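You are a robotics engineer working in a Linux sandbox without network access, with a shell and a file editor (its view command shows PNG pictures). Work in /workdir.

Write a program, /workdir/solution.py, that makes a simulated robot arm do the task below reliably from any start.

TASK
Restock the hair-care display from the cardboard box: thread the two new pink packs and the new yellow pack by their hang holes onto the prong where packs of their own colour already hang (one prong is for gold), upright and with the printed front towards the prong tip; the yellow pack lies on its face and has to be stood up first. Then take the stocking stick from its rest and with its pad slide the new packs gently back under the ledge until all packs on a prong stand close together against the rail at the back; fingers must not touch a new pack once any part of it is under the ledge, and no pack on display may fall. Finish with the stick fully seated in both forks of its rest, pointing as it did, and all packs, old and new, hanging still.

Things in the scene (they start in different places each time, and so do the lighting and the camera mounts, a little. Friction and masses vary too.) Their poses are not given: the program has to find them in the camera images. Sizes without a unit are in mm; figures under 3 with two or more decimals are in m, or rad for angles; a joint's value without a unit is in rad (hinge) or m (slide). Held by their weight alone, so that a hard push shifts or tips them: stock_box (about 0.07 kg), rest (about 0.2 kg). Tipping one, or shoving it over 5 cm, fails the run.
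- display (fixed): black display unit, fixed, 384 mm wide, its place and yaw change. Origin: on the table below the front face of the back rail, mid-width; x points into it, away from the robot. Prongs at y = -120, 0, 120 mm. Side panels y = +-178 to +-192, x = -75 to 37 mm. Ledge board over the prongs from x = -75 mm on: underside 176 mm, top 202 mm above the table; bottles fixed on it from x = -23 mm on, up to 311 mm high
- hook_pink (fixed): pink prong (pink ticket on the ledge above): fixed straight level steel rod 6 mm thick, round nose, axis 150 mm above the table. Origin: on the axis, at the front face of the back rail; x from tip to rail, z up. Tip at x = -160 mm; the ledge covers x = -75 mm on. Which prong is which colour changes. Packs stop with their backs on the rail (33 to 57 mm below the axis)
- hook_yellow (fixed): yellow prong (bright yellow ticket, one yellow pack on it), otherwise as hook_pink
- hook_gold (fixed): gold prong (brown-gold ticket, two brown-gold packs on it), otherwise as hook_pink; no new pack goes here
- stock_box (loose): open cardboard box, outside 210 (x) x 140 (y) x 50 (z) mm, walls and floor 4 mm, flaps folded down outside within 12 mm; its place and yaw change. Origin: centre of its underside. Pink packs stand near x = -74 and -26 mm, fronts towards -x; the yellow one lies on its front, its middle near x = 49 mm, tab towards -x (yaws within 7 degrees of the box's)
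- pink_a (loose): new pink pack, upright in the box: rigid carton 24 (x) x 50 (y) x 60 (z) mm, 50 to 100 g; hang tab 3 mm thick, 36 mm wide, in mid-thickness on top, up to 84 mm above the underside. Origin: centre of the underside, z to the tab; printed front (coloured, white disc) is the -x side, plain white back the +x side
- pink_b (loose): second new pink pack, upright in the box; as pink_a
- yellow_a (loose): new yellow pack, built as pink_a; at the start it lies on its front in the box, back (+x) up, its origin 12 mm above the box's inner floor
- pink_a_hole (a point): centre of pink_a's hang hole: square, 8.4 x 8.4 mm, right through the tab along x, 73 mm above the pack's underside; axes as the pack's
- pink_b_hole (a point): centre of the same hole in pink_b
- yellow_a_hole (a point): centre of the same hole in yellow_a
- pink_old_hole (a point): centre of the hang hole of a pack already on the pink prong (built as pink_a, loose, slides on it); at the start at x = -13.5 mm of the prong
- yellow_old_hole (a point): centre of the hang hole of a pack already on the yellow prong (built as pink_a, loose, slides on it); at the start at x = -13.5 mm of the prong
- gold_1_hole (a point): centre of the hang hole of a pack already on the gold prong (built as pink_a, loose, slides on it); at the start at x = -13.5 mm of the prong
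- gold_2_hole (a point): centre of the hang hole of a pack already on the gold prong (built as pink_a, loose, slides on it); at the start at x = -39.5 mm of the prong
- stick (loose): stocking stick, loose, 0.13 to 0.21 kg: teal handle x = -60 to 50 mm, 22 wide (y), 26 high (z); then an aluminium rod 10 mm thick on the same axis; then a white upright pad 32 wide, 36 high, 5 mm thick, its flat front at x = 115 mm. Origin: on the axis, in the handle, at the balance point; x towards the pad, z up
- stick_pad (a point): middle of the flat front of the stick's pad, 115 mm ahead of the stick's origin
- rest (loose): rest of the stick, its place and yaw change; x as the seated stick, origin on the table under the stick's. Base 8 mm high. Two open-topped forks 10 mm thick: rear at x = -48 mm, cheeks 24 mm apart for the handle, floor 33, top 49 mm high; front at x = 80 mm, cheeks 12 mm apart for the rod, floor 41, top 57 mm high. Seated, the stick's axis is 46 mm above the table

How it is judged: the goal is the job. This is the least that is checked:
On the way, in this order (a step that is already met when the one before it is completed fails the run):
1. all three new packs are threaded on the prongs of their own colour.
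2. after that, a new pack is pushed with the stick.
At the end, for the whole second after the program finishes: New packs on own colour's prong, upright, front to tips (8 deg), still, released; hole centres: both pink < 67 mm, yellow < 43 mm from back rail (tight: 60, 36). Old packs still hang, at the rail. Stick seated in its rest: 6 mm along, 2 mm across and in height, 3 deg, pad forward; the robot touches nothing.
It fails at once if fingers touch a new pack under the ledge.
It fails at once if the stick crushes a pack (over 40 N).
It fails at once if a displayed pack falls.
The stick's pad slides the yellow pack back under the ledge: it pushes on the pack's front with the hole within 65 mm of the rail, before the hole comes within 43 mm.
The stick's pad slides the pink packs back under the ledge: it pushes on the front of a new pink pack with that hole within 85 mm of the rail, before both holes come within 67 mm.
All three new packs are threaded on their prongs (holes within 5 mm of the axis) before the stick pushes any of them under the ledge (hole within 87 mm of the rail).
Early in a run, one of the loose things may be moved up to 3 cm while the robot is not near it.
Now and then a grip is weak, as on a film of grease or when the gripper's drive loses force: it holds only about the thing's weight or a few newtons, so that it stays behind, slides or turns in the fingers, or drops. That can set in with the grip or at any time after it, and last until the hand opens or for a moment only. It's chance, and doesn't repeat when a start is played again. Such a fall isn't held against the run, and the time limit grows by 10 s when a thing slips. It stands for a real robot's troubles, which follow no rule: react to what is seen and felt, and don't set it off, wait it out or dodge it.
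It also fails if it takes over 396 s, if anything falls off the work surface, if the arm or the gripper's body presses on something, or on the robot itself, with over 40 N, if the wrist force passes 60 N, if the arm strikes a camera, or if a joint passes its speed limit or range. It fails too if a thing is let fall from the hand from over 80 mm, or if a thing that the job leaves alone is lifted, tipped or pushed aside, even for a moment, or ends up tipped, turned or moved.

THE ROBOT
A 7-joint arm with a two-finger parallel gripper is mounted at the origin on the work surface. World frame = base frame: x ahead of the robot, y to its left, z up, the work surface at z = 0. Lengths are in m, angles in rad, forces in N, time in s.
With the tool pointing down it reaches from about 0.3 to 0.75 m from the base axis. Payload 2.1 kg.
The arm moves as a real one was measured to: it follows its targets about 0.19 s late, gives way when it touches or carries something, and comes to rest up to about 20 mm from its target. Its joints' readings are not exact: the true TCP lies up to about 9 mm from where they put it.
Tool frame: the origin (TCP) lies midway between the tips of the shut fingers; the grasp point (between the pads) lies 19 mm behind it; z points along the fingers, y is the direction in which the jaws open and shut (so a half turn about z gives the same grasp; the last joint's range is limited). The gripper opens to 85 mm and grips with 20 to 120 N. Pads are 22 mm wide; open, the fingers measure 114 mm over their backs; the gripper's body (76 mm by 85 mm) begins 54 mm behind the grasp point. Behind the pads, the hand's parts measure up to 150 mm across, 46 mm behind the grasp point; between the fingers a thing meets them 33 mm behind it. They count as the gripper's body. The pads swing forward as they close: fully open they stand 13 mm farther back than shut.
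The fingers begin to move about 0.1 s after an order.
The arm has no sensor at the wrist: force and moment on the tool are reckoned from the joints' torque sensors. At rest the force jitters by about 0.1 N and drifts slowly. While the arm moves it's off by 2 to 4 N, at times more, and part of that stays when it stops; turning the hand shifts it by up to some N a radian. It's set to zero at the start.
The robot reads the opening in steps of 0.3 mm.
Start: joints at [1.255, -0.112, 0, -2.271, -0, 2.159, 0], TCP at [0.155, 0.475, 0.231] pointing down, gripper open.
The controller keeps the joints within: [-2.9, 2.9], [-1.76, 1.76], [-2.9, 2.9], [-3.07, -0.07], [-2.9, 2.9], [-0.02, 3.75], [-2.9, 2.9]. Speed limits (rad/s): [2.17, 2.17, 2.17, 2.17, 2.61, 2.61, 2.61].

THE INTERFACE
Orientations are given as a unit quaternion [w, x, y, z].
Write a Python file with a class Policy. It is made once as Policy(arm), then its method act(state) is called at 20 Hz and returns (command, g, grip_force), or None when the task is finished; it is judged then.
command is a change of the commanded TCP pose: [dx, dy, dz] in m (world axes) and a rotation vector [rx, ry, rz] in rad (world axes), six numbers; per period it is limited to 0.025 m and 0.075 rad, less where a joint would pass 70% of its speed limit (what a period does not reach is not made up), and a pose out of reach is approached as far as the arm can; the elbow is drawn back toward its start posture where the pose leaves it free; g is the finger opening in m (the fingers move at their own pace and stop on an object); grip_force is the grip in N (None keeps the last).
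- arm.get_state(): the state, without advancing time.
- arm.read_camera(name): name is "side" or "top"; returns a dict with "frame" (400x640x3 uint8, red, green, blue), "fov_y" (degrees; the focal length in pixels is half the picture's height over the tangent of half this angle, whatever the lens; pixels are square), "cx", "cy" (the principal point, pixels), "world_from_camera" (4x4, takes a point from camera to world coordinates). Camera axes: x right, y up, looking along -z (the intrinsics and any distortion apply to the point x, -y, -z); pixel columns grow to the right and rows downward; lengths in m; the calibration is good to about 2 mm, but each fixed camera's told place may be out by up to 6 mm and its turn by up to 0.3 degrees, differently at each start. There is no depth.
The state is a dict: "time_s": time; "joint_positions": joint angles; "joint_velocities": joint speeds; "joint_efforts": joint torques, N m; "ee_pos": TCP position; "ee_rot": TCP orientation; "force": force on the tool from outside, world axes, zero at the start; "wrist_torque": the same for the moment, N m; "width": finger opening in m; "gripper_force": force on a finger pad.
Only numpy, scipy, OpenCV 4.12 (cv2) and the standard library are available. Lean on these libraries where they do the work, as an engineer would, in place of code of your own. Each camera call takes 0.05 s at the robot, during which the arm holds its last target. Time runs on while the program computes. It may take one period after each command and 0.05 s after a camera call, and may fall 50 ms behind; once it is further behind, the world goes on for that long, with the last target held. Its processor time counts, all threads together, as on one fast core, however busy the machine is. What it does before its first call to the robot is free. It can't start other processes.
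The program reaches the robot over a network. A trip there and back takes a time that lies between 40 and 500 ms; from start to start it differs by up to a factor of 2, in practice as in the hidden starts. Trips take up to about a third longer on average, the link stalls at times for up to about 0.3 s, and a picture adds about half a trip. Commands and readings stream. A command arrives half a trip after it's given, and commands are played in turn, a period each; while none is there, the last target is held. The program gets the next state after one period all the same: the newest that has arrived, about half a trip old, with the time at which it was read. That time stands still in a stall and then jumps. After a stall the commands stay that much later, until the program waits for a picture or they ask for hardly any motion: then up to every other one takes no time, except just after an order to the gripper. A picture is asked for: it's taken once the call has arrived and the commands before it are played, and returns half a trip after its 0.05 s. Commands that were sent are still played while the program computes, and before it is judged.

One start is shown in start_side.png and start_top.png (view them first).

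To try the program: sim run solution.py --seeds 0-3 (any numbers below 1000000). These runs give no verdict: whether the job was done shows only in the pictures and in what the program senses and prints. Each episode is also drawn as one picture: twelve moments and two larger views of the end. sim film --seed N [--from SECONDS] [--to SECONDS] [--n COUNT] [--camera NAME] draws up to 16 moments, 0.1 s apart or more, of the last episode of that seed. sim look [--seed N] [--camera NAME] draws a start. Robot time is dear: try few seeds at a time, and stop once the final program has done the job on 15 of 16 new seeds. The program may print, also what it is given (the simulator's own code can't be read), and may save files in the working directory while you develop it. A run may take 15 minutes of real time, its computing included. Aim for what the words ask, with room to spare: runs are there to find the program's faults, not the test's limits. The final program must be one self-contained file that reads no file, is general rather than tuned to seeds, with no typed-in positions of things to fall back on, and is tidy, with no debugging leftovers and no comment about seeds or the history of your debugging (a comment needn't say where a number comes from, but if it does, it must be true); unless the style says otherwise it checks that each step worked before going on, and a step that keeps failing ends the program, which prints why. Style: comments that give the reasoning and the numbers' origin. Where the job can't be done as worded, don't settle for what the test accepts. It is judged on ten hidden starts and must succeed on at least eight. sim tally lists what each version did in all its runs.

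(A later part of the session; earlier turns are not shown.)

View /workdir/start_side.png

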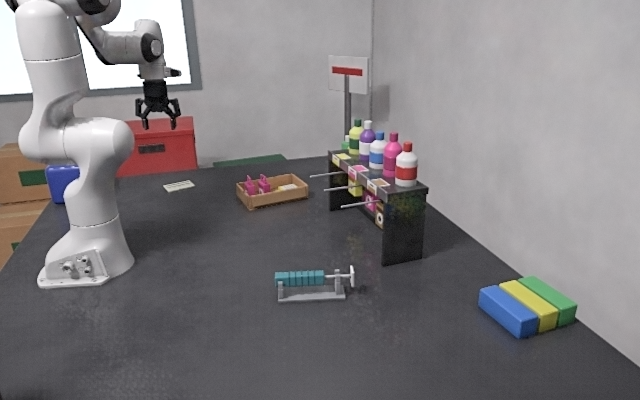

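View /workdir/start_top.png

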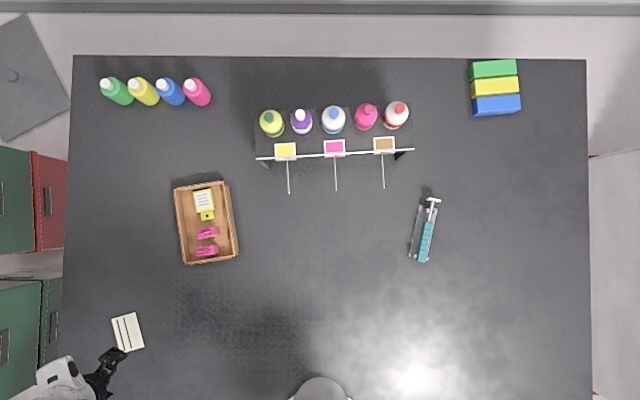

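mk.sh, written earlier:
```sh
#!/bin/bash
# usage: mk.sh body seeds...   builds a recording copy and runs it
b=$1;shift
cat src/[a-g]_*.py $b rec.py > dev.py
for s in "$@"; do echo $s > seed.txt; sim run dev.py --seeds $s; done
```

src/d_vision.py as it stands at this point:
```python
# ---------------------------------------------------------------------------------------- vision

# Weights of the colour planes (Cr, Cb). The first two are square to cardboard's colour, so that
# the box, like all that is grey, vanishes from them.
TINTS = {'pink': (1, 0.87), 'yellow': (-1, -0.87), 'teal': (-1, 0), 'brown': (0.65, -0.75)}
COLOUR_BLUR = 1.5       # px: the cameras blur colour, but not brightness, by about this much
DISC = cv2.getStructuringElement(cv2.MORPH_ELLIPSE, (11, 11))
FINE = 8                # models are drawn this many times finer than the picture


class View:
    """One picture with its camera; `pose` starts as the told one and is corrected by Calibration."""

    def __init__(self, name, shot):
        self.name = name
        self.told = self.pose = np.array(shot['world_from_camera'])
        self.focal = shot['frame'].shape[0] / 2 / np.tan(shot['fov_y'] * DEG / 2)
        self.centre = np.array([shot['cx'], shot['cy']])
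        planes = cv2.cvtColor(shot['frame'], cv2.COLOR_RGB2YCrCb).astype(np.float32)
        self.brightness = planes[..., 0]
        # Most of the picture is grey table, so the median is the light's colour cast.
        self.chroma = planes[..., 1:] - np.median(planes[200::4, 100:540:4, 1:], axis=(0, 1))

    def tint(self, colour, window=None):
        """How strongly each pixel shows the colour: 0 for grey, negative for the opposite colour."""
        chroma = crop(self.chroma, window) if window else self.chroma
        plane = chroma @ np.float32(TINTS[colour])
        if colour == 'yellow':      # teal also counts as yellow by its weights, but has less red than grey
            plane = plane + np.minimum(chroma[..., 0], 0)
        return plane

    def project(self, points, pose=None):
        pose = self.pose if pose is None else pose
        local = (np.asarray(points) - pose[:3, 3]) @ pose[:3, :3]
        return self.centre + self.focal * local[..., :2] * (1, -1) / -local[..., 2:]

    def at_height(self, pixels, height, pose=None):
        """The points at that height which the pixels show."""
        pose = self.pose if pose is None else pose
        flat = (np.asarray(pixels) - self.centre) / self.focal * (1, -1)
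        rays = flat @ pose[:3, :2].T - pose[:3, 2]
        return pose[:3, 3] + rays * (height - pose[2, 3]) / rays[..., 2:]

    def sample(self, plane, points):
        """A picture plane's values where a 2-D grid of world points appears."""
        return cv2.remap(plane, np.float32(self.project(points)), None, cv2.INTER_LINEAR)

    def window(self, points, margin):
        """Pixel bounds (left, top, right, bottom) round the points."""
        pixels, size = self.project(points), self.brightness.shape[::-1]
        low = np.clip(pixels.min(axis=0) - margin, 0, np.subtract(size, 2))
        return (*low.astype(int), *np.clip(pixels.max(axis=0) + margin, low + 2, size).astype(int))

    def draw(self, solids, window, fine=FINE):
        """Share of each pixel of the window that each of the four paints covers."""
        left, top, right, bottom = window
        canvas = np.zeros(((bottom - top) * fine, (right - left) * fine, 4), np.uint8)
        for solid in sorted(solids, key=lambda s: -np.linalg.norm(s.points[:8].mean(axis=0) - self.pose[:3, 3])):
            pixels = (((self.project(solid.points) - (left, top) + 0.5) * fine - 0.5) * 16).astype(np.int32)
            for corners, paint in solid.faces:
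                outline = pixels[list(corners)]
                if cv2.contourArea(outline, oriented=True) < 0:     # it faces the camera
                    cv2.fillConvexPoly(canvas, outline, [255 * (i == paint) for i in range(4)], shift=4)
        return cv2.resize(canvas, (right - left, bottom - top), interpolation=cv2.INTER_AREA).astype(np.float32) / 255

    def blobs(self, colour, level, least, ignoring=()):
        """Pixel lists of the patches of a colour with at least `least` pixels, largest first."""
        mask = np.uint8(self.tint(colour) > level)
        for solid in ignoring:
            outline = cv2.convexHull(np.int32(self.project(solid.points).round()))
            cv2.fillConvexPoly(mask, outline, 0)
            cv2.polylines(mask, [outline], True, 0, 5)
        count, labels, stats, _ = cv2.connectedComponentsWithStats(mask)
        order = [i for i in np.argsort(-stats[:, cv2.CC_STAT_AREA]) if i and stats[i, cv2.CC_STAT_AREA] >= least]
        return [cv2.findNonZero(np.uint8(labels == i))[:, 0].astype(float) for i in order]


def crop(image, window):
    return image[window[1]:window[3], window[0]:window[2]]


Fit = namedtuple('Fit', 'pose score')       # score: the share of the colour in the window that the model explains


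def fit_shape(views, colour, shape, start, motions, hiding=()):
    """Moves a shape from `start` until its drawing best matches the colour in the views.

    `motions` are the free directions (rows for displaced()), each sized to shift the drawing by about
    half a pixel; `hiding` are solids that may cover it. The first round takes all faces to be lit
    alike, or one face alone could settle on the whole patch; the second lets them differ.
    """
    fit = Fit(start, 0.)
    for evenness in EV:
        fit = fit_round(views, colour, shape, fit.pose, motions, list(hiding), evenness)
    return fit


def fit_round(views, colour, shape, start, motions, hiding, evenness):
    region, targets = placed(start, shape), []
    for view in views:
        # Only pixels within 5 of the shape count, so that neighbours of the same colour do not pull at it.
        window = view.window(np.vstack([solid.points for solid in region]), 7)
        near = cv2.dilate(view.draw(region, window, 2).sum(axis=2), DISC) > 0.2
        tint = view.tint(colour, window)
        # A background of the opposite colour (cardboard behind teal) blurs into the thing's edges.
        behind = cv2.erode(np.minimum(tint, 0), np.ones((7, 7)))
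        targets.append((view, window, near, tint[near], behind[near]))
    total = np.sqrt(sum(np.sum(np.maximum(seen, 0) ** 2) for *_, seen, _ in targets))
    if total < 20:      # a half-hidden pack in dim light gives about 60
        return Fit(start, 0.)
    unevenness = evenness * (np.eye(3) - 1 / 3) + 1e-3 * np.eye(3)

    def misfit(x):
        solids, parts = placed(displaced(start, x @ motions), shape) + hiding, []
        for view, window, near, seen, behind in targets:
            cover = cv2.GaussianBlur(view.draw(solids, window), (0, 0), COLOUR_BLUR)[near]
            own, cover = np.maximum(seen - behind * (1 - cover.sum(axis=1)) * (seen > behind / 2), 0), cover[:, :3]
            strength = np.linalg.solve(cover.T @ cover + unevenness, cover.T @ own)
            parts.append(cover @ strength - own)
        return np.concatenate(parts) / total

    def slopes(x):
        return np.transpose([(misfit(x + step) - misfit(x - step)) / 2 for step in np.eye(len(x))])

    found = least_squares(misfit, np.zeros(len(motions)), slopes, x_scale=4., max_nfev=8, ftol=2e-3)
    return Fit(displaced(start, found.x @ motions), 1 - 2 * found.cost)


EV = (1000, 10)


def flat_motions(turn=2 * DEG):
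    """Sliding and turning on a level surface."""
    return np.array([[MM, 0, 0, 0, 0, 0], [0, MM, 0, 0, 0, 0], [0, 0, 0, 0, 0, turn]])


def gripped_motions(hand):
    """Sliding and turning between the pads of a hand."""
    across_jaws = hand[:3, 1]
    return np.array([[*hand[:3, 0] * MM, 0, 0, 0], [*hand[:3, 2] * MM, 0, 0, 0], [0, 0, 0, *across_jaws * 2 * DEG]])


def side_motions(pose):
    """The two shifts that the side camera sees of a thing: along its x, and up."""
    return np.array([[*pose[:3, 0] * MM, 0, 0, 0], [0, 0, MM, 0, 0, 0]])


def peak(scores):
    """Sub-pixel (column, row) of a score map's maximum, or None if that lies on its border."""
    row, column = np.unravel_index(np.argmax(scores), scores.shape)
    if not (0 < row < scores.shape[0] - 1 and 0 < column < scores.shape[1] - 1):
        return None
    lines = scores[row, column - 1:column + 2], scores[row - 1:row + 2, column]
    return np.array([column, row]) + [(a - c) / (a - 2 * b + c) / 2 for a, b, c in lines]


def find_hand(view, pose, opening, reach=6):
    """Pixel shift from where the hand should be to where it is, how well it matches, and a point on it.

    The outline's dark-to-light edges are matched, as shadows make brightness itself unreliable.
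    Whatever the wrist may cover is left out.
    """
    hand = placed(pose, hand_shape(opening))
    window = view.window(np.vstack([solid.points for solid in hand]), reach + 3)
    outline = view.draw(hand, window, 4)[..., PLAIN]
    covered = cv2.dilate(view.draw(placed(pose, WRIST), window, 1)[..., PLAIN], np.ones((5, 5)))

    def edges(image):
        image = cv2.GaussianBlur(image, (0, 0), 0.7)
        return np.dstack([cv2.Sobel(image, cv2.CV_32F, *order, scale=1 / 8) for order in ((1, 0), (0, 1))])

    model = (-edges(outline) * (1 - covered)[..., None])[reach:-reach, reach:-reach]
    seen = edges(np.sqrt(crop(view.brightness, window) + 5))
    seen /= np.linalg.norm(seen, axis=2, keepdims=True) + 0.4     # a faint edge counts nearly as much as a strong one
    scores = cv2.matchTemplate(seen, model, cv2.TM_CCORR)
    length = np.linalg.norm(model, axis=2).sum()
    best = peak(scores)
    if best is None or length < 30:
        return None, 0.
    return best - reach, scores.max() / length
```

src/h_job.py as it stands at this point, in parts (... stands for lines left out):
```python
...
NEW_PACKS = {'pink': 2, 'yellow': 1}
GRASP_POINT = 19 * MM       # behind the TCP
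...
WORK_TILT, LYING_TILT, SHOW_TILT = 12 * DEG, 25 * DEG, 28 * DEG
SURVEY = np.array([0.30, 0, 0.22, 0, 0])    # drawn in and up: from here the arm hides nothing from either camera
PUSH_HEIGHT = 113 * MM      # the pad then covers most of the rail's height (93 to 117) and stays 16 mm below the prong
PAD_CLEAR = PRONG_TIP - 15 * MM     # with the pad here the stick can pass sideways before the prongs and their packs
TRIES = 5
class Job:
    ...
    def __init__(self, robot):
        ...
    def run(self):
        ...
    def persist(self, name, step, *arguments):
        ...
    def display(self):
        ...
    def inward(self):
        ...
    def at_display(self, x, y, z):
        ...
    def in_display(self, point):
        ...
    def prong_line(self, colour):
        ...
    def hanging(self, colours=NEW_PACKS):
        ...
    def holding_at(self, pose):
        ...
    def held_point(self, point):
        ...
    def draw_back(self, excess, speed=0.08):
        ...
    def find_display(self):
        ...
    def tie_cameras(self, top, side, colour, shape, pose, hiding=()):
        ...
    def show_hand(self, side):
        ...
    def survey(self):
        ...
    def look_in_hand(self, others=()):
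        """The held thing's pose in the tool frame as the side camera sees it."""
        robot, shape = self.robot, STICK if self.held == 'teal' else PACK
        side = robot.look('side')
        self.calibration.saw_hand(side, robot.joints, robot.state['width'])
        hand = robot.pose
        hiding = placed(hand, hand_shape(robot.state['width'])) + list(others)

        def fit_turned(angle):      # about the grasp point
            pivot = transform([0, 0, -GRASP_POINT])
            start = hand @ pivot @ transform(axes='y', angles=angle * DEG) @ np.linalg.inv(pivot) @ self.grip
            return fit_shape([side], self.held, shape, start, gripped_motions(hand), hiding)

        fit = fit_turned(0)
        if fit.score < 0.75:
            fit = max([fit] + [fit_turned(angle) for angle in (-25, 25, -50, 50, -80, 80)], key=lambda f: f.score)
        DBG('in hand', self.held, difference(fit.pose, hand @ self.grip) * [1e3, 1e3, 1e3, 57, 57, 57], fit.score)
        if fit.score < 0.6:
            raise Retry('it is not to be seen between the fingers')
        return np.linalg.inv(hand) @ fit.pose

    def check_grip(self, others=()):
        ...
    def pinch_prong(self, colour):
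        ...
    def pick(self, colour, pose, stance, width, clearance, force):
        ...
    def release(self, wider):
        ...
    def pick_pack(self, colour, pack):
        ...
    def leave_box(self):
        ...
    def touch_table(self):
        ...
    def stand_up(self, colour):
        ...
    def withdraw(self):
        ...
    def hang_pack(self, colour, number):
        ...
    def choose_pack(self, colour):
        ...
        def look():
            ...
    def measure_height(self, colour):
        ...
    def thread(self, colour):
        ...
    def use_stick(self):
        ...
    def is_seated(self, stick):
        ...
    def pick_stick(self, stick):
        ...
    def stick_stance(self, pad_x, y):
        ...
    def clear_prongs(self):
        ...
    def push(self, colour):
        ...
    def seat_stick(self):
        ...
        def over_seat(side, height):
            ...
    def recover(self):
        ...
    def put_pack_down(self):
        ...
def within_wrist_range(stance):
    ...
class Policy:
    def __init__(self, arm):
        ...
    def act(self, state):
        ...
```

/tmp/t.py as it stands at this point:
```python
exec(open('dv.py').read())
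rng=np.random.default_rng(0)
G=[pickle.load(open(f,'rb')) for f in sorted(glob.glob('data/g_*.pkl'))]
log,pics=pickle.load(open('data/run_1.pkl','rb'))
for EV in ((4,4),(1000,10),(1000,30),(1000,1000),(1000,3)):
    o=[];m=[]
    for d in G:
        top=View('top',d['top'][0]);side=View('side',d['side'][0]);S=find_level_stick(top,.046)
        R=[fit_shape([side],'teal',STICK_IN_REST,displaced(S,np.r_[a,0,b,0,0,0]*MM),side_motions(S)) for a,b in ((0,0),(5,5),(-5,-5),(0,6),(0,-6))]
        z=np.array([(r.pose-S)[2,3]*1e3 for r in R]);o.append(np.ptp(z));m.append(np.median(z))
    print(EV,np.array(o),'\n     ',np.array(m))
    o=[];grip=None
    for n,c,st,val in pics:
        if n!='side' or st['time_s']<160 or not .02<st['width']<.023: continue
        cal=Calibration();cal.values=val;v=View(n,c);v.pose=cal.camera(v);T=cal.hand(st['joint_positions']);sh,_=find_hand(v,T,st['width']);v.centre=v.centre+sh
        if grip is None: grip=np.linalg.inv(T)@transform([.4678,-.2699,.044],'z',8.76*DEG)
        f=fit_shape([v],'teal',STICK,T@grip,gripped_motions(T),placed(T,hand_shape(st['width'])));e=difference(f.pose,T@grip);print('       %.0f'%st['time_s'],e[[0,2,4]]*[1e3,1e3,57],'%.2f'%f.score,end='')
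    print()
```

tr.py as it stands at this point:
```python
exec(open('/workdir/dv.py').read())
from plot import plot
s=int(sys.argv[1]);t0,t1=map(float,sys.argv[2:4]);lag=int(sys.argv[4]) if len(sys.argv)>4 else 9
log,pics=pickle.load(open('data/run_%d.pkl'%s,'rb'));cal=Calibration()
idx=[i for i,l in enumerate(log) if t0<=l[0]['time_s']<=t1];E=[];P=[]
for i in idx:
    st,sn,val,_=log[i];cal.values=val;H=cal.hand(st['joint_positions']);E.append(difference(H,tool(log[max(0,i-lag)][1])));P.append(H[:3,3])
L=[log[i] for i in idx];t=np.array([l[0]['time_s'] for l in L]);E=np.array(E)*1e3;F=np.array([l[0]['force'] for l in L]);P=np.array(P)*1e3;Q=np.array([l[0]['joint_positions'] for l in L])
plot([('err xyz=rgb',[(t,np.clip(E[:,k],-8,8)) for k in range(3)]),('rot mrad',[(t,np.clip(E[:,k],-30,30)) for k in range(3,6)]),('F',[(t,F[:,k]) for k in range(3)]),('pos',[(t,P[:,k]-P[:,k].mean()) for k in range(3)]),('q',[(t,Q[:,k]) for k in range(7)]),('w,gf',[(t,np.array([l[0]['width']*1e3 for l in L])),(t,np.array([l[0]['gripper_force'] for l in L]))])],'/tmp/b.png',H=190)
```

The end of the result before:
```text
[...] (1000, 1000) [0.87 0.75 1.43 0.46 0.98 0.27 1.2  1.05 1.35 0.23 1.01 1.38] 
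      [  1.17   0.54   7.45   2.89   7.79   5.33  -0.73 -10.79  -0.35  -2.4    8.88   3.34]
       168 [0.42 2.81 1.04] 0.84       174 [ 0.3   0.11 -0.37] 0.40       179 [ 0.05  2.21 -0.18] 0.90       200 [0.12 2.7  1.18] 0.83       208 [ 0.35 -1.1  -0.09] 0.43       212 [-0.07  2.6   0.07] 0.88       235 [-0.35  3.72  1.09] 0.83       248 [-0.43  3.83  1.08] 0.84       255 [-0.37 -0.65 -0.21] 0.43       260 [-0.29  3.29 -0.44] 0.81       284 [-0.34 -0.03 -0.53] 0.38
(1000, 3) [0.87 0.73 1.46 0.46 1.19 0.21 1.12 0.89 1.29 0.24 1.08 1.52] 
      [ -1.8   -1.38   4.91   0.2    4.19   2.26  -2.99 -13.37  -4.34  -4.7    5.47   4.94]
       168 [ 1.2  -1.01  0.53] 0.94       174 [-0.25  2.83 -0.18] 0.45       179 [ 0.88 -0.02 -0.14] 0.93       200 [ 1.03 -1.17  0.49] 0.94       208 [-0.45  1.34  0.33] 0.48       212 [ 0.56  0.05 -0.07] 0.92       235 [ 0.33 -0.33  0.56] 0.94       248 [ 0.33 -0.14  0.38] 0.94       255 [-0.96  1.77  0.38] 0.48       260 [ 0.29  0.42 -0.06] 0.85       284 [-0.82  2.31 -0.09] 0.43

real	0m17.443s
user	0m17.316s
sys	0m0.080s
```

```bash
cd /workdir; python3 - <<'E'
s=open('src/d_vision.py').read()
s=s.replace("""        tint = view.tint(colour, window)
        # A background of the opposite colour (cardboard behind teal) blurs into the thing's edges.
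        behind = cv2.erode(np.minimum(tint, 0), np.ones((7, 7)))
        targets.append((view, window, near, tint[near], behind[near]))
    total = np.sqrt(sum(np.sum(np.maximum(seen, 0) ** 2) for *_, seen, _ in targets))
    if total < 20:      # a half-hidden pack in dim light gives about 60
""","""        seen = view.tint(colour, window)[near]
        # A background of the opposite colour (cardboard behind teal) blurs into the thing's edges.
        behind = np.minimum(view.backdrop.tint(colour, window)[near], 0) if view.backdrop else 0
        targets.append((view, window, near, seen, behind))
    if sum(np.sum(np.maximum(seen, 0) ** 2) for *_, seen, _ in targets) < 15 ** 2:     # no colour to speak of
""")
s=s.replace("solids, parts = placed(displaced(start, x @ motions), shape) + hiding, []","solids, parts, total = placed(displaced(start, x @ motions), shape) + hiding, [], 0")
s=s.replace(" * (seen > behind / 2), 0)",", 0)").replace("        return np.concatenate(parts) / total","            total += own @ own\n        return np.concatenate(parts) / np.sqrt(total)")
s=s.replace("        self.name = name\n","        self.name = name\n        self.backdrop = None        # an earlier View of what lies behind the hand, if there is one\n")
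s=s.replace("for evenness in EV:","for evenness in (1000, 10):").replace("EV = (1000, 10)\n\n\n","")
open('src/d_vision.py','w').write(s)
s=open('src/h_job.py').read()
s=s.replace("        side = robot.look('side')\n        self.calibration.saw_hand(side,","        side = robot.look('side')\n        side.backdrop = self.side\n        self.calibration.saw_hand(side,")
open('src/h_job.py','w').write(s)
s=open('/tmp/t.py').read()
s=s.replace("((4,4),(1000,10),(1000,30),(1000,1000),(1000,3))","(0,)").replace("for d in G:","for d in G[:1]:").replace("        if n!='side' or st","        if n=='side' and st['ee_pos'][0]<.33: bd=View(n,c)\n        if n!='side' or st").replace("v.centre=v.centre+sh","v.centre=v.centre+sh;v.backdrop=bd")
open('/tmp/t.py','w').write(s)
E
python3 /tmp/t.py;  time ./mk.sh src/h_job.py 2
```

```text
0 [0.92] 
      [-1.73]
       168 [ 1.27 -0.94  0.51] 0.94       174 [ 0.86 -0.78  0.99] 0.87       179 [ 0.83 -0.   -0.1 ] 0.94       200 [ 1.05 -1.22  0.48] 0.94       208 [ 0.25 -1.59  1.31] 0.89       212 [ 0.59  0.03 -0.  ] 0.95       235 [ 0.35 -0.32  0.58] 0.94       248 [ 0.38 -0.1   0.34] 0.94       255 [-0.42 -1.43  1.43] 0.87       260 [0.43 0.31 0.25] 0.95       284 [ 0.16 -0.77  1.27] 0.87
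seed 2: ran (243.66 s, 3.75 s of it while the program computed)
  peaks (forces smoothed over 0.04 s; joint_speed as a share of its limit): {'wrist_N': 11.33, 'joint_speed': 0.48}
  printed:
    0.0 tie teal [-4.32 -0.9   5.08] 0.98
    0.0 hand side [0.77 2.18] 0.53929746
    4.5 hand top [-1.07 -1.3 ] 0.44350728
    4.5 hand side [ 0.85 -1.  ] 0.6141967
    10.2 pinch 5.33 [-143.31   -3.69  123.62]
    16.1 pinch 5.03 [-143.54 -120.33  123.88]
    19.3 box [518.24 322.05] 0.67
    19.3 hanging pink 0 0.64612794 0.0 []
    19.3 hanging yellow 0 0.14443359 2.0239878 []
    19.3 pack pink 204 upright [444.34 327.53   4.  ] 7.28 0.98
    19.3 pack pink 200 upright [492.11 326.21   4.  ] 5.37 0.99
    19.3 tie pink [-2.56 -0.33  0.14] 0.98
    19.3 pack pink 204 upright [443.29 327.21   4.  ] 7.30 0.98
    19.3 pack pink 200 upright [491.06 325.94   4.  ] 5.38 0.99
    23.6 hand side [ 0.59 -0.97] 0.6926043
    28.0 grip 49.43 51.99 [ 0.48  0.31  0.42  0.52 -2.18 -4.65]
    33.5 hand side [-0.25 -0.98] 0.677579
    33.5 in hand pink [-4.31  0.31 -1.89 -0.16 -2.18 -0.  ] 0.96
    36.5 touch [0.82 2.2  3.13 3.51 4.43 4.94 5.18 5.95]
    36.5 height error 0.88
    45.0 thread False [26.42  0.09 -0.21] [-2.32 -1.58 -0.37]
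    45.0 hand side [-0.03 -0.45] 0.51009023
    45.0 in hand pink [-5.8   0.42 -1.21  0.01  0.08 -0.  ] 0.96
    49.1 box [516.11 322.08] 0.76
    49.1 hanging pink 28 53.29588 40.62242 [-151.]
    49.1 hanging yellow 0 0.12829103 1.7304134 []
    49.1 pack pink 194 upright [490.24 325.72   4.  ] 4.48 0.99
    53.8 hand side [ 0.14 -0.7 ] 0.7071204
    57.9 grip 49.43 52.35 [ 0.66  0.43  0.9   0.86 -2.02  0.12]
    63.4 hand side [-0.14 -0.25] 0.65663624
    63.4 in hand pink [-3.96  0.3  -1.28  0.1   1.3   0.  ] 0.95
    66.5 touch [1.91 2.71 3.08 3.33 4.   4.88 6.11 6.81]
    66.5 height error -0.24
    74.1 thread False [27.57  0.64 -0.29] [-2.25 -0.18  2.34]
    74.1 hand side [ 0.28 -0.37] 0.5791822
    74.1 in hand pink [-2.2   0.16 -0.39 -0.12 -1.72  0.  ] 0.95
    78.3 box [515.91 322.05] 0.76
    78.3 hanging pink 51 54.047585 39.02054 [-150.]
    78.3 hanging yellow 0 0.16992188 1.2130924 []
    78.3 pack yellow 248 on front [604.74 321.18  16.  ] -2.49 0.91
    83.8 hand side [ 0.05 -0.2 ] 0.7011946
    91.3 grip 49.14 52.90 [-0.   -0.73  0.06 -0.33 -1.11  1.44]
    102.3 hand side [ 0.18 -0.17] 0.25099832
    102.3 in hand yellow [-0.55 -7.3   3.21 -8.93  0.67 -0.02] 0.88
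    105.3 touch [1.25 2.91 2.83 3.39 3.89 4.78 5.42 6.04]
    112.0 box [515.69 321.76] 1.01
    112.0 hanging pink 51 54.042324 38.7011 [-150.]
    112.0 hanging yellow 0 0.38742188 1.4340038 []
    112.0 pack yellow 194 upright [428.3  -34.83   0.  ] 84.81 0.99
    116.9 hand side [-0.31  0.71] 0.47858554
    121.1 grip 49.43 52.81 [ 0.63  0.1   0.67  2.35 -0.3  -1.19]
    125.1 hand side [-0.13 -0.35] 0.6484988
    125.1 in hand yellow [-3.    0.22 -0.3   0.13  1.73 -0.01] 0.90
    127.8 touch [0.37 8.77 3.29 3.94 4.46 4.87 5.03 5.5 ]
    127.8 height error -0.02
    135.1 thread False [26.25  0.24  0.22] [-0.16 -1.03 -0.04]
    135.1 hand side [-0.39  0.17] 0.5566052
    135.1 in hand yellow [-18.24   1.41   2.21   1.45  18.77   0.02] 0.76
    139.2 box [515.95 322.07] 0.77
    139.2 hanging pink 51 53.989754 38.590275 [-150.]
    139.2 hanging yellow 21 30.955883 10.49795 [-148.]
    139.2 tie teal [-0.06 -0.01 -0.27] 0.98
    142.7 hand top [0.72 0.87] 0.5066549
    142.7 hand side [-0.26  1.07] 0.63900495
    142.7 stick [ 436.58 -272.47   46.01] [11.85  0.73  0.  ] [0.989, 0.984]
    142.7 stick [ 436.58 -272.47   46.01] [11.85  0.73  0.  ] [0.989, 0.984]
    147.4 hand side [-0.06  0.19] 0.68784416
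    152.3 grip 21.02 69.61 [ 0.94 -0.86 -0.14  0.97 -1.59  3.35]
    152.3 hand side [0.   0.54] 0.6204253
    152.3 in hand teal [-0.62 -0.13  2.57 -0.01  0.07  0.  ] 0.93
    158.8 hand side [-0.11 -0.93] 0.6839869
    158.8 in hand teal [ 0.97 -0.07  0.71 -0.04 -0.51  0.  ] 0.96
    166.3 touch [3.03 3.21 3.53 3.9  4.29 4.58 5.04 5.22]
    166.3 push yellow True 3.15 [-51.15  -0.23 108.78]
    169.8 hand side [-0.2  -0.85] 0.6672357
    169.8 in hand teal [ 0.82 -0.06  0.59 -0.03 -0.4   0.  ] 0.97
    171.9 hand side [-0.67 -0.64] 0.5931642
    171.9 in hand teal [ 1.17 -0.09  0.45 -0.04 -0.55  0.  ] 0.90
    179.6 push pink False 2.51 [ -74.51 -120.42  108.33]
    183.4 hand side [-0.23 -0.3 ] 0.5847138
    183.4 in hand teal [ 1.74 -0.14  0.87 -0.06 -0.81 -0.  ] 0.86
    184 s, push the packs home and seat the stick: the pad did not meet the pink packs at the rail (3 mm off)
    186.9 hand side [0.04 0.24] 0.62878746
    186.9 in hand teal [ 0.5   0.11 -0.49  0.03 -0.14  0.  ] 0.93
    195.3 touch [3.16 3.52 3.68 3.99 4.58 4.75 5.26 5.39]
    195.3 seat True [ 0.53 -0.34 -0.54 -5.26 -7.71 -5.  ]
    199.4 box [516.76 320.8 ] 0.74
    199.4 hanging pink 0 5.1162353 12.925007 []
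    199.4 hanging yellow 0 1.5543604 1.7071744 []
    199.4 stick [ 436.92 -270.82   45.94] [12.12  0.63  0.  ] [0.988, 0.983]
    203.9 hand side [-0.1   0.49] 0.67616916
    208.4 grip 21.02 69.62 [ 0.83 -0.86  1.35 -1.97 -3.87  2.95]
    208.4 hand side [ 0.05 -0.08] 0.6475298
    208.4 in hand teal [-1.51 -0.32  2.57 -0.09  0.41 -0.  ] 0.94
    214.4 hand side [-0.29 -0.06] 0.5820951
    214.4 in hand teal [ 1.47 -0.11  0.23 -0.04 -0.51  0.  ] 0.97
    221.8 touch [2.95 3.45 3.67 3.9  4.05 4.31 5.59 5.99]
    221.8 push pink True 3.00 [ -75.   -120.69  108.01]
    225.0 hand side [-0.19 -0.28] 0.588632
    225.0 in hand teal [ 1.62 -0.13  0.4  -0.04 -0.46 -0.  ] 0.97
    228.5 hand side [ 0.27 -0.21] 0.63015896
    228.5 in hand teal [ 0.66  0.15 -0.82  0.07 -0.3   0.  ] 0.96
    236.6 touch [2.35 2.74 3.68 3.99 4.42 5.   5.39 5.77]
    236.6 seat True [ 0.76 -0.14 -0.92 -2.81 -6.19 -3.59]
    240.6 box [516.7  320.71] 0.74
    240.6 hanging pink 0 5.144043 13.1380205 []
    240.6 hanging yellow 0 1.1034303 1.7822007 []
    240.6 stick [ 437.04 -268.59   45.85] [12.16  0.46  0.  ] [0.988, 0.984]
    done: three packs hung and pushed home, the stick is in its rest
seed 2 drawn, picture: /workdir/pics/film_22_2.png
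1 run

real	3m7.492s
user	0m0.023s
sys	0m0.012s
```

View /workdir/pics/film_22_2.png

```bash
cd /workdir; python3 tr.py 2 148 198; cat > /tmp/t.py <<'E'
exec(open('dv.py').read())
ims=[]
log,pics=pickle.load(open('data/run_2.pkl','rb'))
for n,c,st,val in pics:
    t=st['time_s']
    if not(102<t<104 or 125<t<127 or 135<t<141 or t>240): continue
    cal=Calibration();cal.values=val;v=View(n,c);v.pose=cal.camera(v);T=cal.hand(st['joint_positions']);D=cal.display()
    ctr=v.project(apply(T,[0,0,-.01])) if t<137 else v.project(apply(D,[-.11,0,.11]))
    ims+=[overlay(c,v,[],ctr,size=(76,64),z=5,sil=True)]
    tt=v.tint('yellow');c2=dict(frame=np.dstack([np.clip(tt*255/30,0,255)]*3).astype('u1'))
    ims+=[overlay(c2,v,[],ctr,size=(76,64),z=5,gain=False)]
sheet(ims,4)
E
python3 /tmp/t.py
```

View /tmp/b.png

View /tmp/a.png

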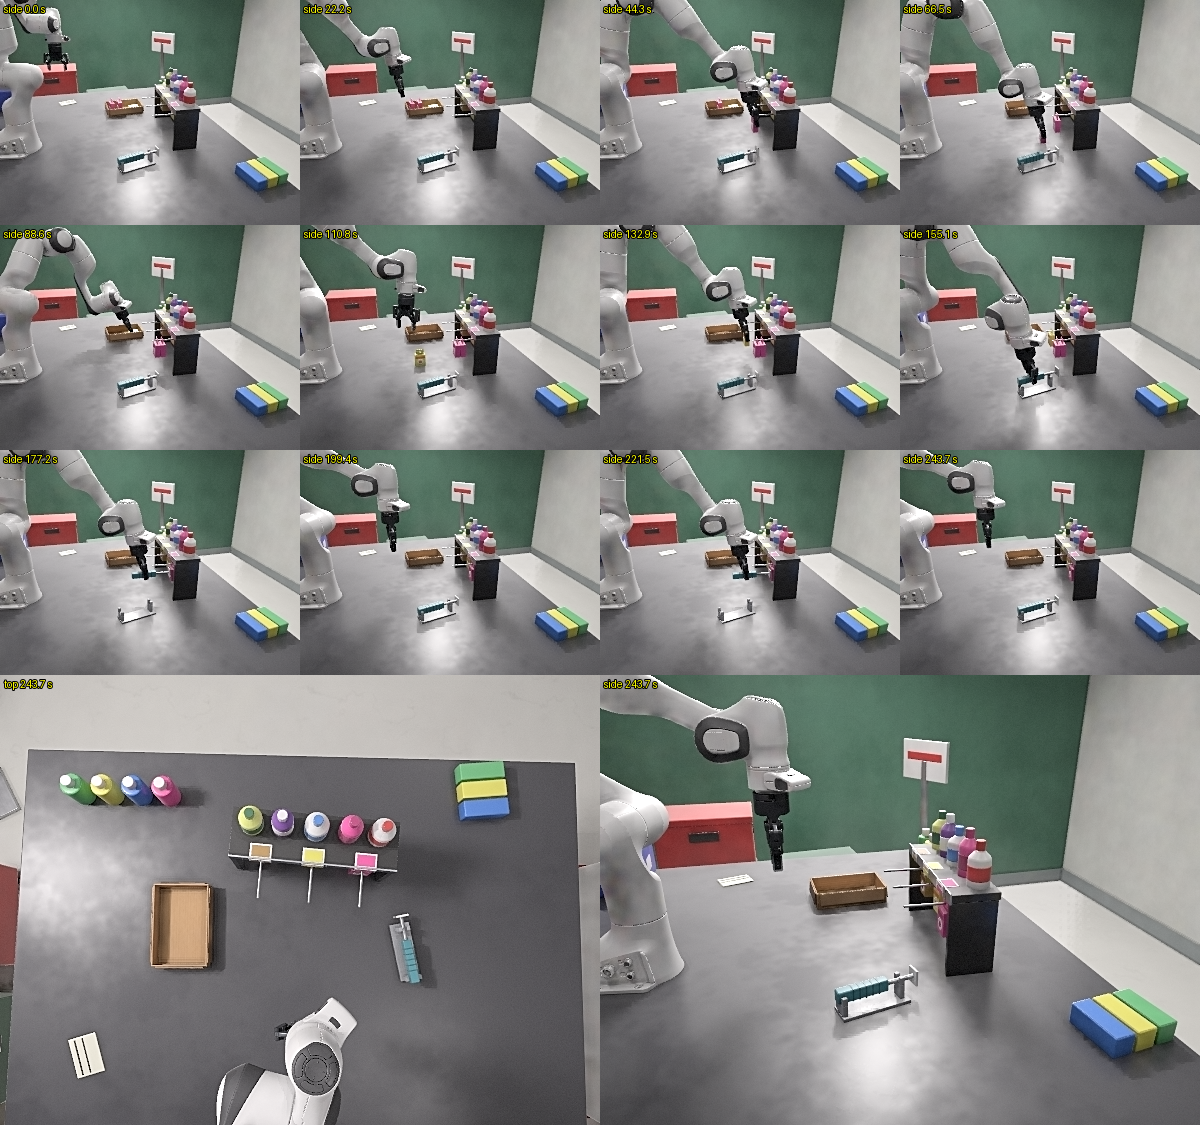

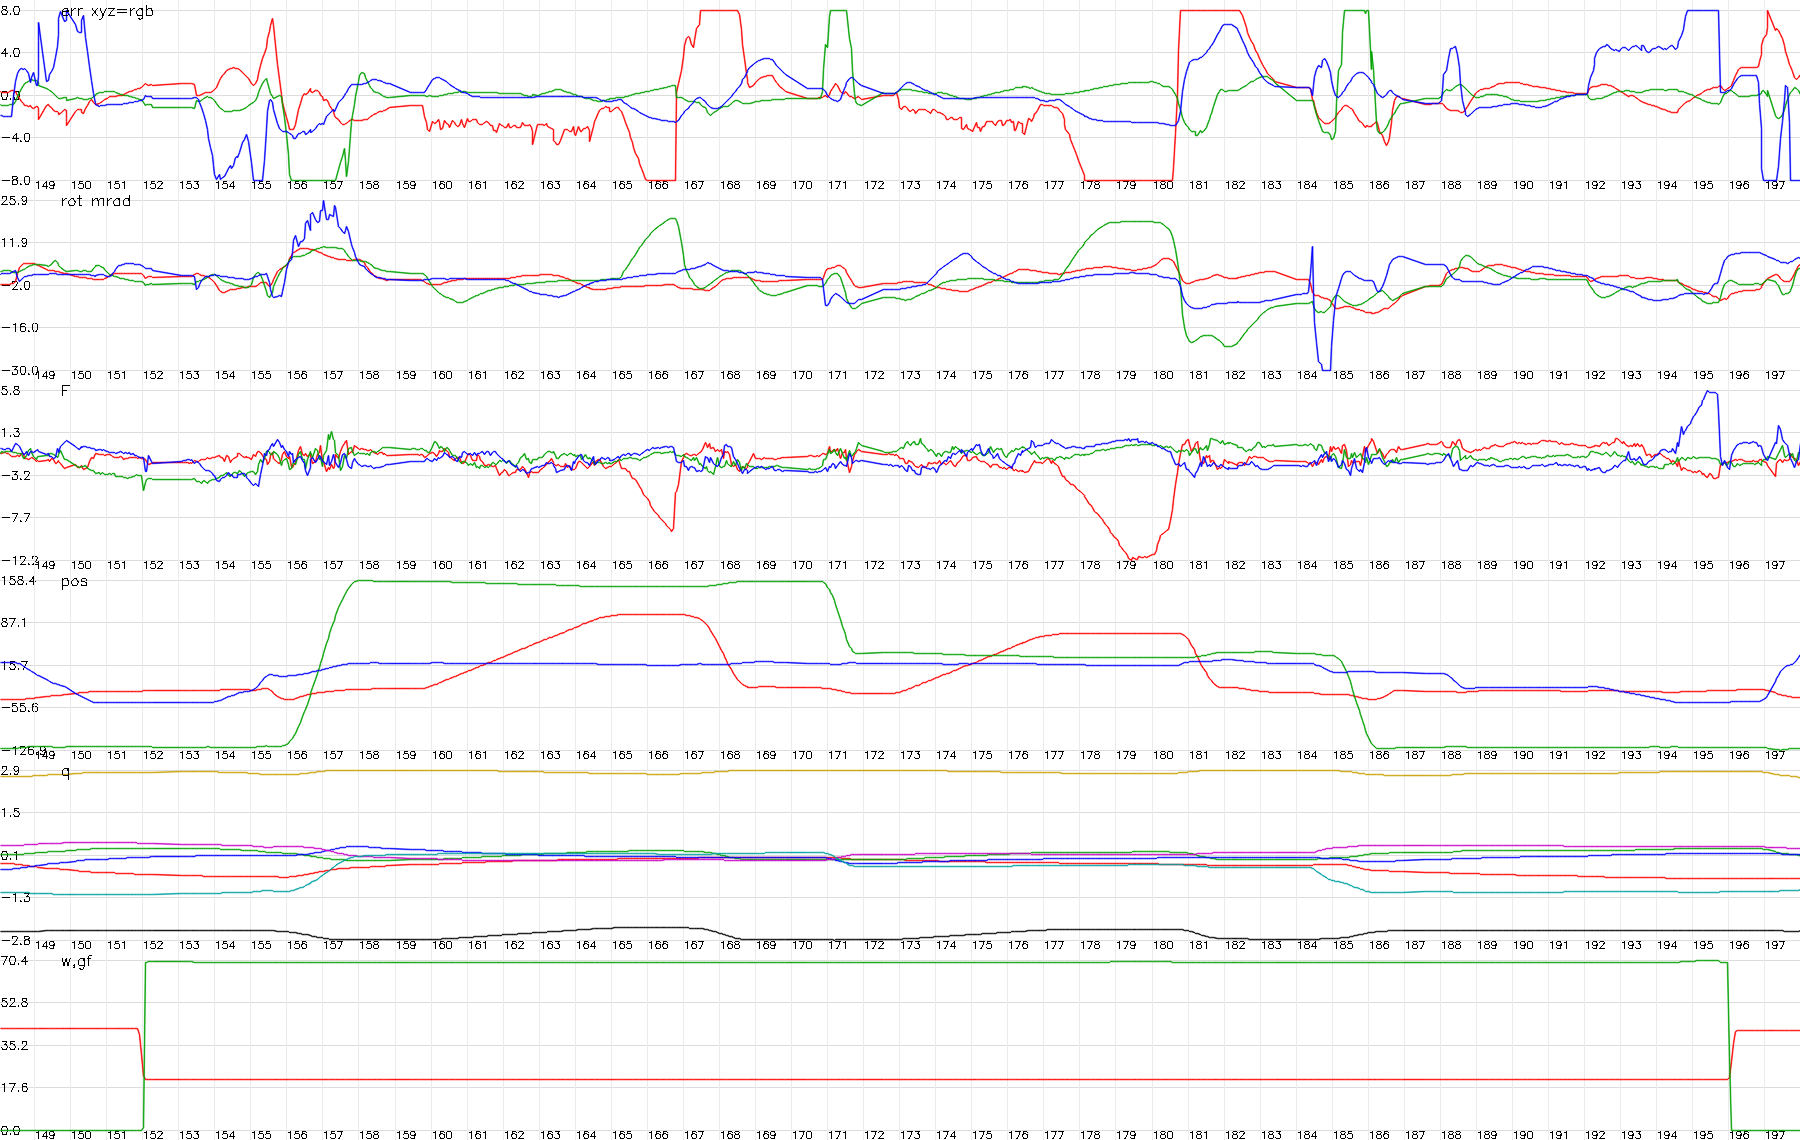

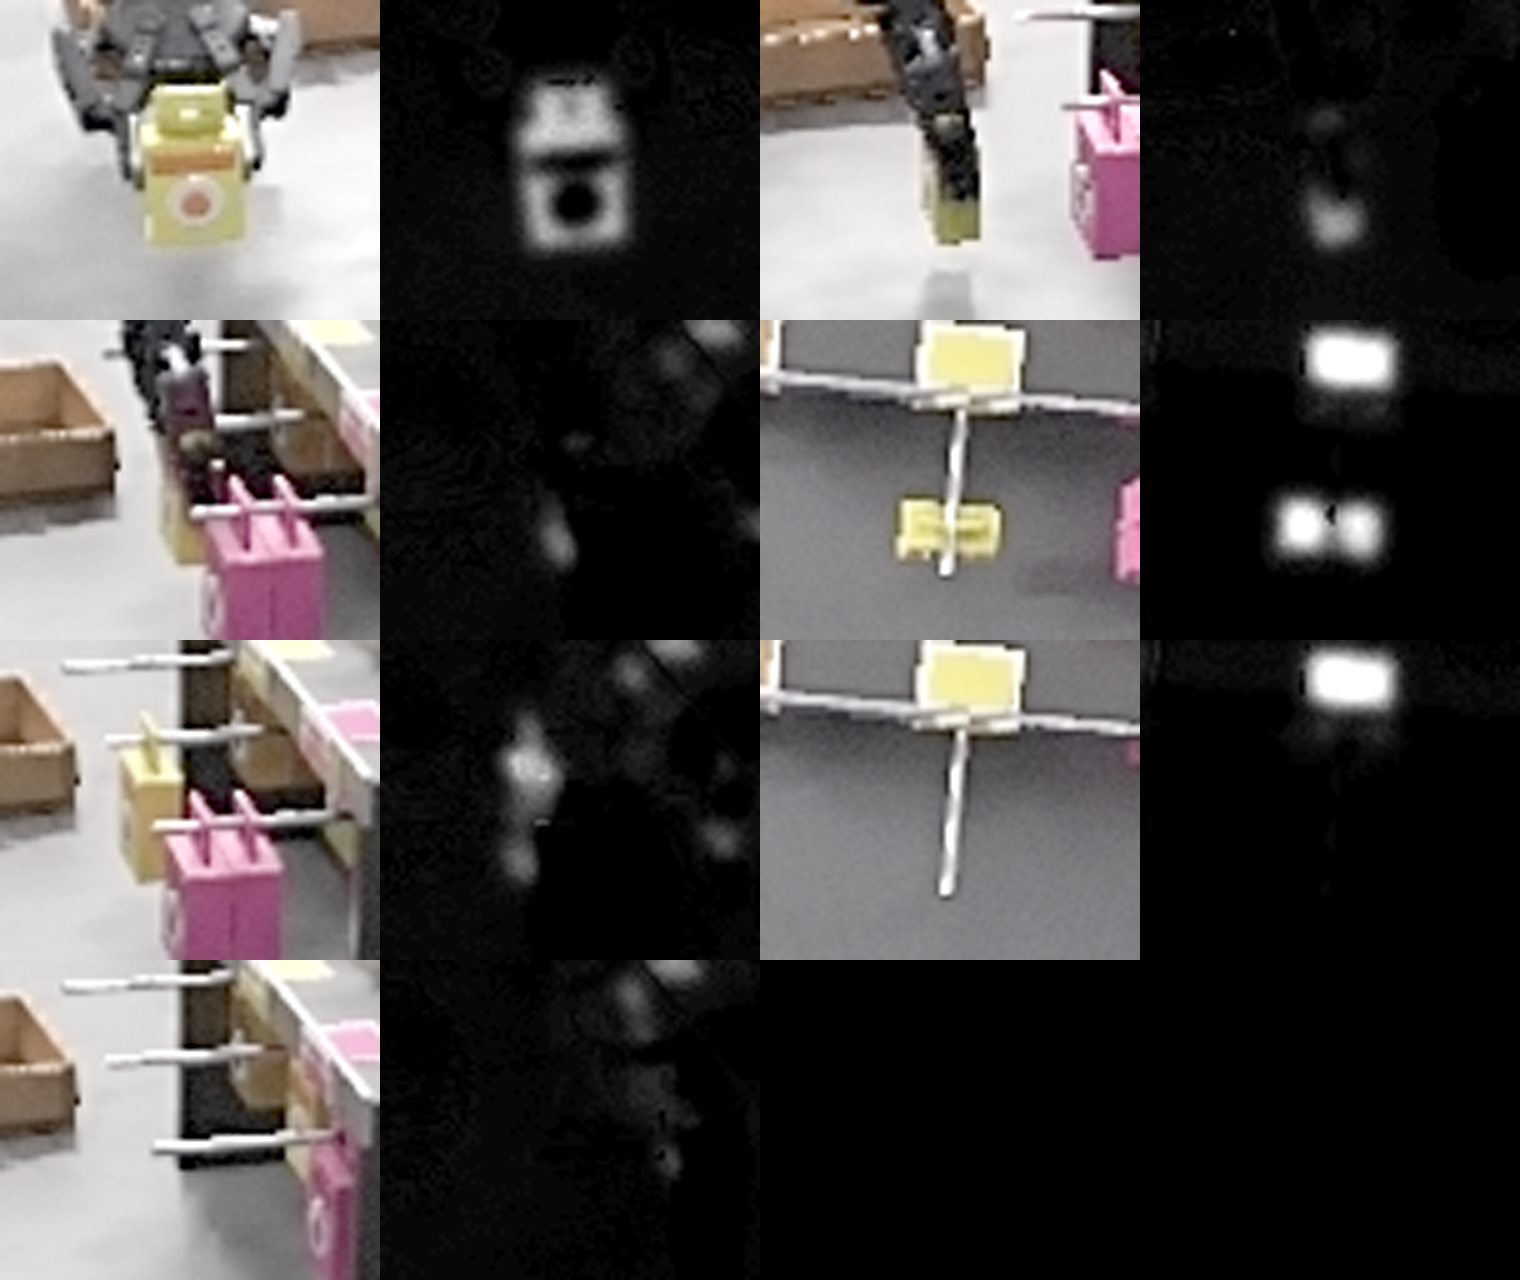

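```bash
cd /workdir; cat > batch.py <<'E'
exec(open('dv.py').read())
runs=[]
for s in map(int,sys.argv[1:]):
    log,pics=pickle.load(open('data/run_%d.pkl'%s,'rb'));top,side=View('top',pics[0][1]),View('side',pics[1][1])
    px,cols=find_tickets(top);S=find_level_stick(top,.046);f=fit_shape([side],'teal',STICK_IN_REST,S,side_motions(S));f=fit_shape([side],'teal',STICK_IN_REST,f.pose,side_motions(S))
    R=dict(top=top,side=side,px=px,a=top.project(S[:3,3]),b=side.project(f.pose[:3,3]),hand=[],pinch=[]);cal=Calibration();seen=[]
    for n,c,st,val in pics:
        cal.values=val;v=View(n,c);v.pose=cal.camera(v);q=st['joint_positions'];T=cal.hand(q)
        if n=='top' and abs(stance_of(T)[4]-SHOW)>.03 if (SHOW:=28*DEG) else 0: continue
        if abs(T[0,3]-.3)<.02 or any(n==m and abs(q-p).max()<.12 for m,p in seen): continue
        sh,sc=find_hand(v,T,st['width'])
        if sc>.42: seen.append((n,q));R['hand'].append((n,q,v.project(apply(T,[0,0,-.07]))+sh,st['joint_efforts'],T[:3,3],st['width']))
    w=np.array([l[0]['width'] for l in log]);ii=[i for i in range(3,len(w)-1) if (w[i-3:i+1]<.007).all() and (w[i-3:i+1]>.003).all() and w[i+1]>w[i]+.0005]
    for i in ii:
        cal.values=log[i][2];q=log[i-2][0]['joint_positions'];y=apply(np.linalg.inv(cal.display()),cal.hand(q)[:3,3])[1];R['pinch'].append((q,round(y/.12)*.12,log[i-2][0]['joint_efforts']))
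    runs.append(R)
def solve(w,show=False):
    def res(x,pr=False):
        k=x[:23]*w;out=[x[:23]]
        def H(q,e):
            T=kinematics(q+k[:7]+k[13:20]*e)[0];T[:3,3]+=T[:3,:3]@k[7:10]+k[10:13];return T
        for j,R in enumerate(runs):
            z=x[23+15*j:38+15*j];sc=np.array([3.5e-3]*3+[.003]*3)
            C={'top':displaced(R['top'].told,z[:6]*sc),'side':displaced(R['side'].told,z[6:12]*sc)};D=transform([.73+z[12]*.01,z[13]*.01,0],'z',z[14]*.02)
            o=[z[:12],(R['top'].project(apply(D,[(TICKET_X,i*.12,TICKET_Z+k[22]) for i in(-1,0,1)]),C['top'])-R['px']).ravel()/.3,
              (R['side'].project(R['top'].at_height(R['a'],.046,C['top']),C['side'])-R['b'])/.4]
            h=np.array([(R[n].project(apply(H(q,e),[0,0,-.07+k[20 if n=='top' else 21]]),C[n])-p)/.4 for n,q,p,e,_,_ in R['hand']]);o.append(h.ravel())
            o.append([(apply(np.linalg.inv(D),H(q,e)[:3,3])[1]-y)/.0005 for q,y,e in R['pinch']])
            if pr:
                print(*[np.round(a,1) for a in o[:3]+o[4:]])
                for a,b in zip(R['hand'],h): print('     ',a[0],a[4],'%.0f'%(a[5]*1e3),np.round(b*.4,1))
            out+=o
        return np.concatenate(out)
    r=least_squares(res,np.zeros(23+15*len(runs)),max_nfev=4);print('chi2 %.1f n %d'%(2*r.cost,len(r.fun)-len(r.x)),r.x[:23]*w*1e3)
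    if show: res(r.x,True)
J=[.012]*7
solve(np.r_[J,[0]*16]);solve(np.r_[J,[.004]*3,[0]*13],True);solve(np.r_[J,[.004]*3,[0]*3,[3e-4]*7,0,0,0]);solve(np.r_[J,[.004]*6,[3e-4]*7,[.004]*3])
E
export OMP_NUM_THREADS=1 OPENBLAS_NUM_THREADS=1; time python3 batch.py 0 1 2
```

```text
chi2 428.3 n 108 [ -1.01  -9.55   3.54  -8.87   8.42 -13.97   0.    -0.     0.    -0.    -0.     0.    -0.    -0.     0.     0.     0.    -0.    -0.    -0.     0.     0.    -0.  ]
chi2 412.0 n 108 [ -0.52  -5.76   3.49  -6.84   8.92 -14.39  -0.    -0.28   0.38  -2.01   0.     0.     0.     0.     0.    -0.    -0.     0.     0.     0.     0.     0.    -0.  ]
[-0.6  0.5  0.   0.3  0.5  0.5 -0.   0.2  0.2  0.1 -0.   0.1] [-0.1 -6.8 -0.9  0.1 -1.3  6.9] [-0.1 -3.4] [ 0.7 -0.1]
      side [0.15 0.47 0.23] 85 [-0.1 -0.2]
      top [0.42 0.19 0.15] 85 [0.1 0.3]
      side [0.42 0.19 0.15] 85 [-0.3  0.2]
      side [0.43 0.32 0.1 ] 66 [0.  0.6]
      side [ 0.55 -0.    0.04] 49 [0.2 0.3]
      side [0.54 0.31 0.07] 66 [-0.2  0.3]
[ 0.6 -1.3  0.1 -1.1 -0.5 -0.6 -0.2  0.2  0.6  0.6  0.   0.5] [ 3.2  5.9  2.1  0.2  1.1 -5.8] [-0.7 -1.4] [-0.2 -2.4]
      side [0.15 0.47 0.23] 85 [-0.3 -0.5]
      top [0.42 0.19 0.15] 85 [-1.8 -0. ]
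      side [0.42 0.19 0.15] 85 [-0.6  0.1]
      side [0.41 0.33 0.1 ] 66 [-0.2  0.4]
      side [ 0.55 -0.05  0.06] 49 [0.3 0.4]
      side [0.46 0.33 0.1 ] 66 [-0.4  0.3]
      side [0.53 0.34 0.07] 66 [-0.4  0.1]
      side [ 0.46 -0.01  0.1 ] 74 [ 0.1 -0.5]
      side [0.54 0.08 0.06] 49 [ 0.2 -0.4]
      side [0.59 0.14 0.1 ] 49 [-0.2 -0. ]
      top [ 0.42 -0.19  0.15] 85 [-0.5 -1. ]
      side [ 0.42 -0.19  0.15] 85 [ 0.2 -1. ]
      side [ 0.46 -0.27  0.09] 42 [0.1 0.4]
      side [ 0.47 -0.27  0.03] 21 [ 0.5 -0.1]
      side [0.44 0.12 0.1 ] 21 [-0.   0.7]
      side [ 0.46 -0.27  0.1 ] 42 [ 0.1 -0. ]
[-0.5  0.5  0.   0.5  0.5  0.2 -0.2 -0.3 -0.3 -0.1  0.3  0.1] [ 0.1 -6.3  0.3  0.  -0.1  6. ] [ 1.1 -0.5] [ 0.1  0.1 -0.9]
      side [0.15 0.47 0.23] 85 [ 0.3 -1.8]
      top [0.42 0.19 0.15] 85 [-0.6  0.3]
      side [0.42 0.19 0.15] 85 [-0.7 -0.7]
      side [0.43 0.32 0.1 ] 66 [-0.4 -0.2]
      side [ 0.53 -0.07  0.06] 49 [0.  0.4]
      side [ 0.59 -0.12  0.11] 49 [-0.1  0.4]
      side [0.48 0.32 0.1 ] 66 [-0.1  0.2]
      side [0.54 0.32 0.07] 66 [-0.2 -0.1]
      side [ 0.43 -0.05  0.1 ] 74 [ 0.1 -0.3]
      side [ 0.54 -0.    0.06] 49 [-0.   0.4]
      side [ 0.6 -0.   0.1] 49 [ 0.4 -0. ]
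      top [ 0.42 -0.19  0.15] 85 [-0.   0.1]
      side [ 0.42 -0.19  0.15] 85 [ 0.  -1.2]
      side [ 0.43 -0.28  0.1 ] 42 [-0.5  0.3]
      side [ 0.44 -0.27  0.03] 21 [-0.4  0. ]
      side [0.45 0.01 0.09] 21 [-0.   0.7]
      side [0.45 0.   0.1 ] 21 [0.1 0.7]
      side [ 0.44 -0.11  0.1 ] 21 [0.5 0.6]
      side [ 0.44 -0.12  0.1 ] 21 [0.2 0.4]
      side [ 0.44 -0.27  0.08] 21 [-0.3  0.3]
      side [ 0.44 -0.11  0.1 ] 21 [0.2 0.1]
chi2 401.7 n 108 [ -0.45  -2.91   3.41  -5.22   9.22 -13.32  -0.    -0.16   0.45  -1.98  -0.     0.    -0.    -0.01   0.1   -0.02  -0.12   0.    -0.03  -0.     0.     0.     0.  ]
chi2 395.7 n 108 [ -0.46  -1.65   3.32  -5.58   9.6  -12.99  -0.    -0.33   0.49  -1.33   0.69   0.32   1.11  -0.01   0.11  -0.02  -0.12   0.    -0.03  -0.    -0.9   -0.48   0.11]

real	0m5.967s
user	0m5.833s
sys	0m0.108s
```

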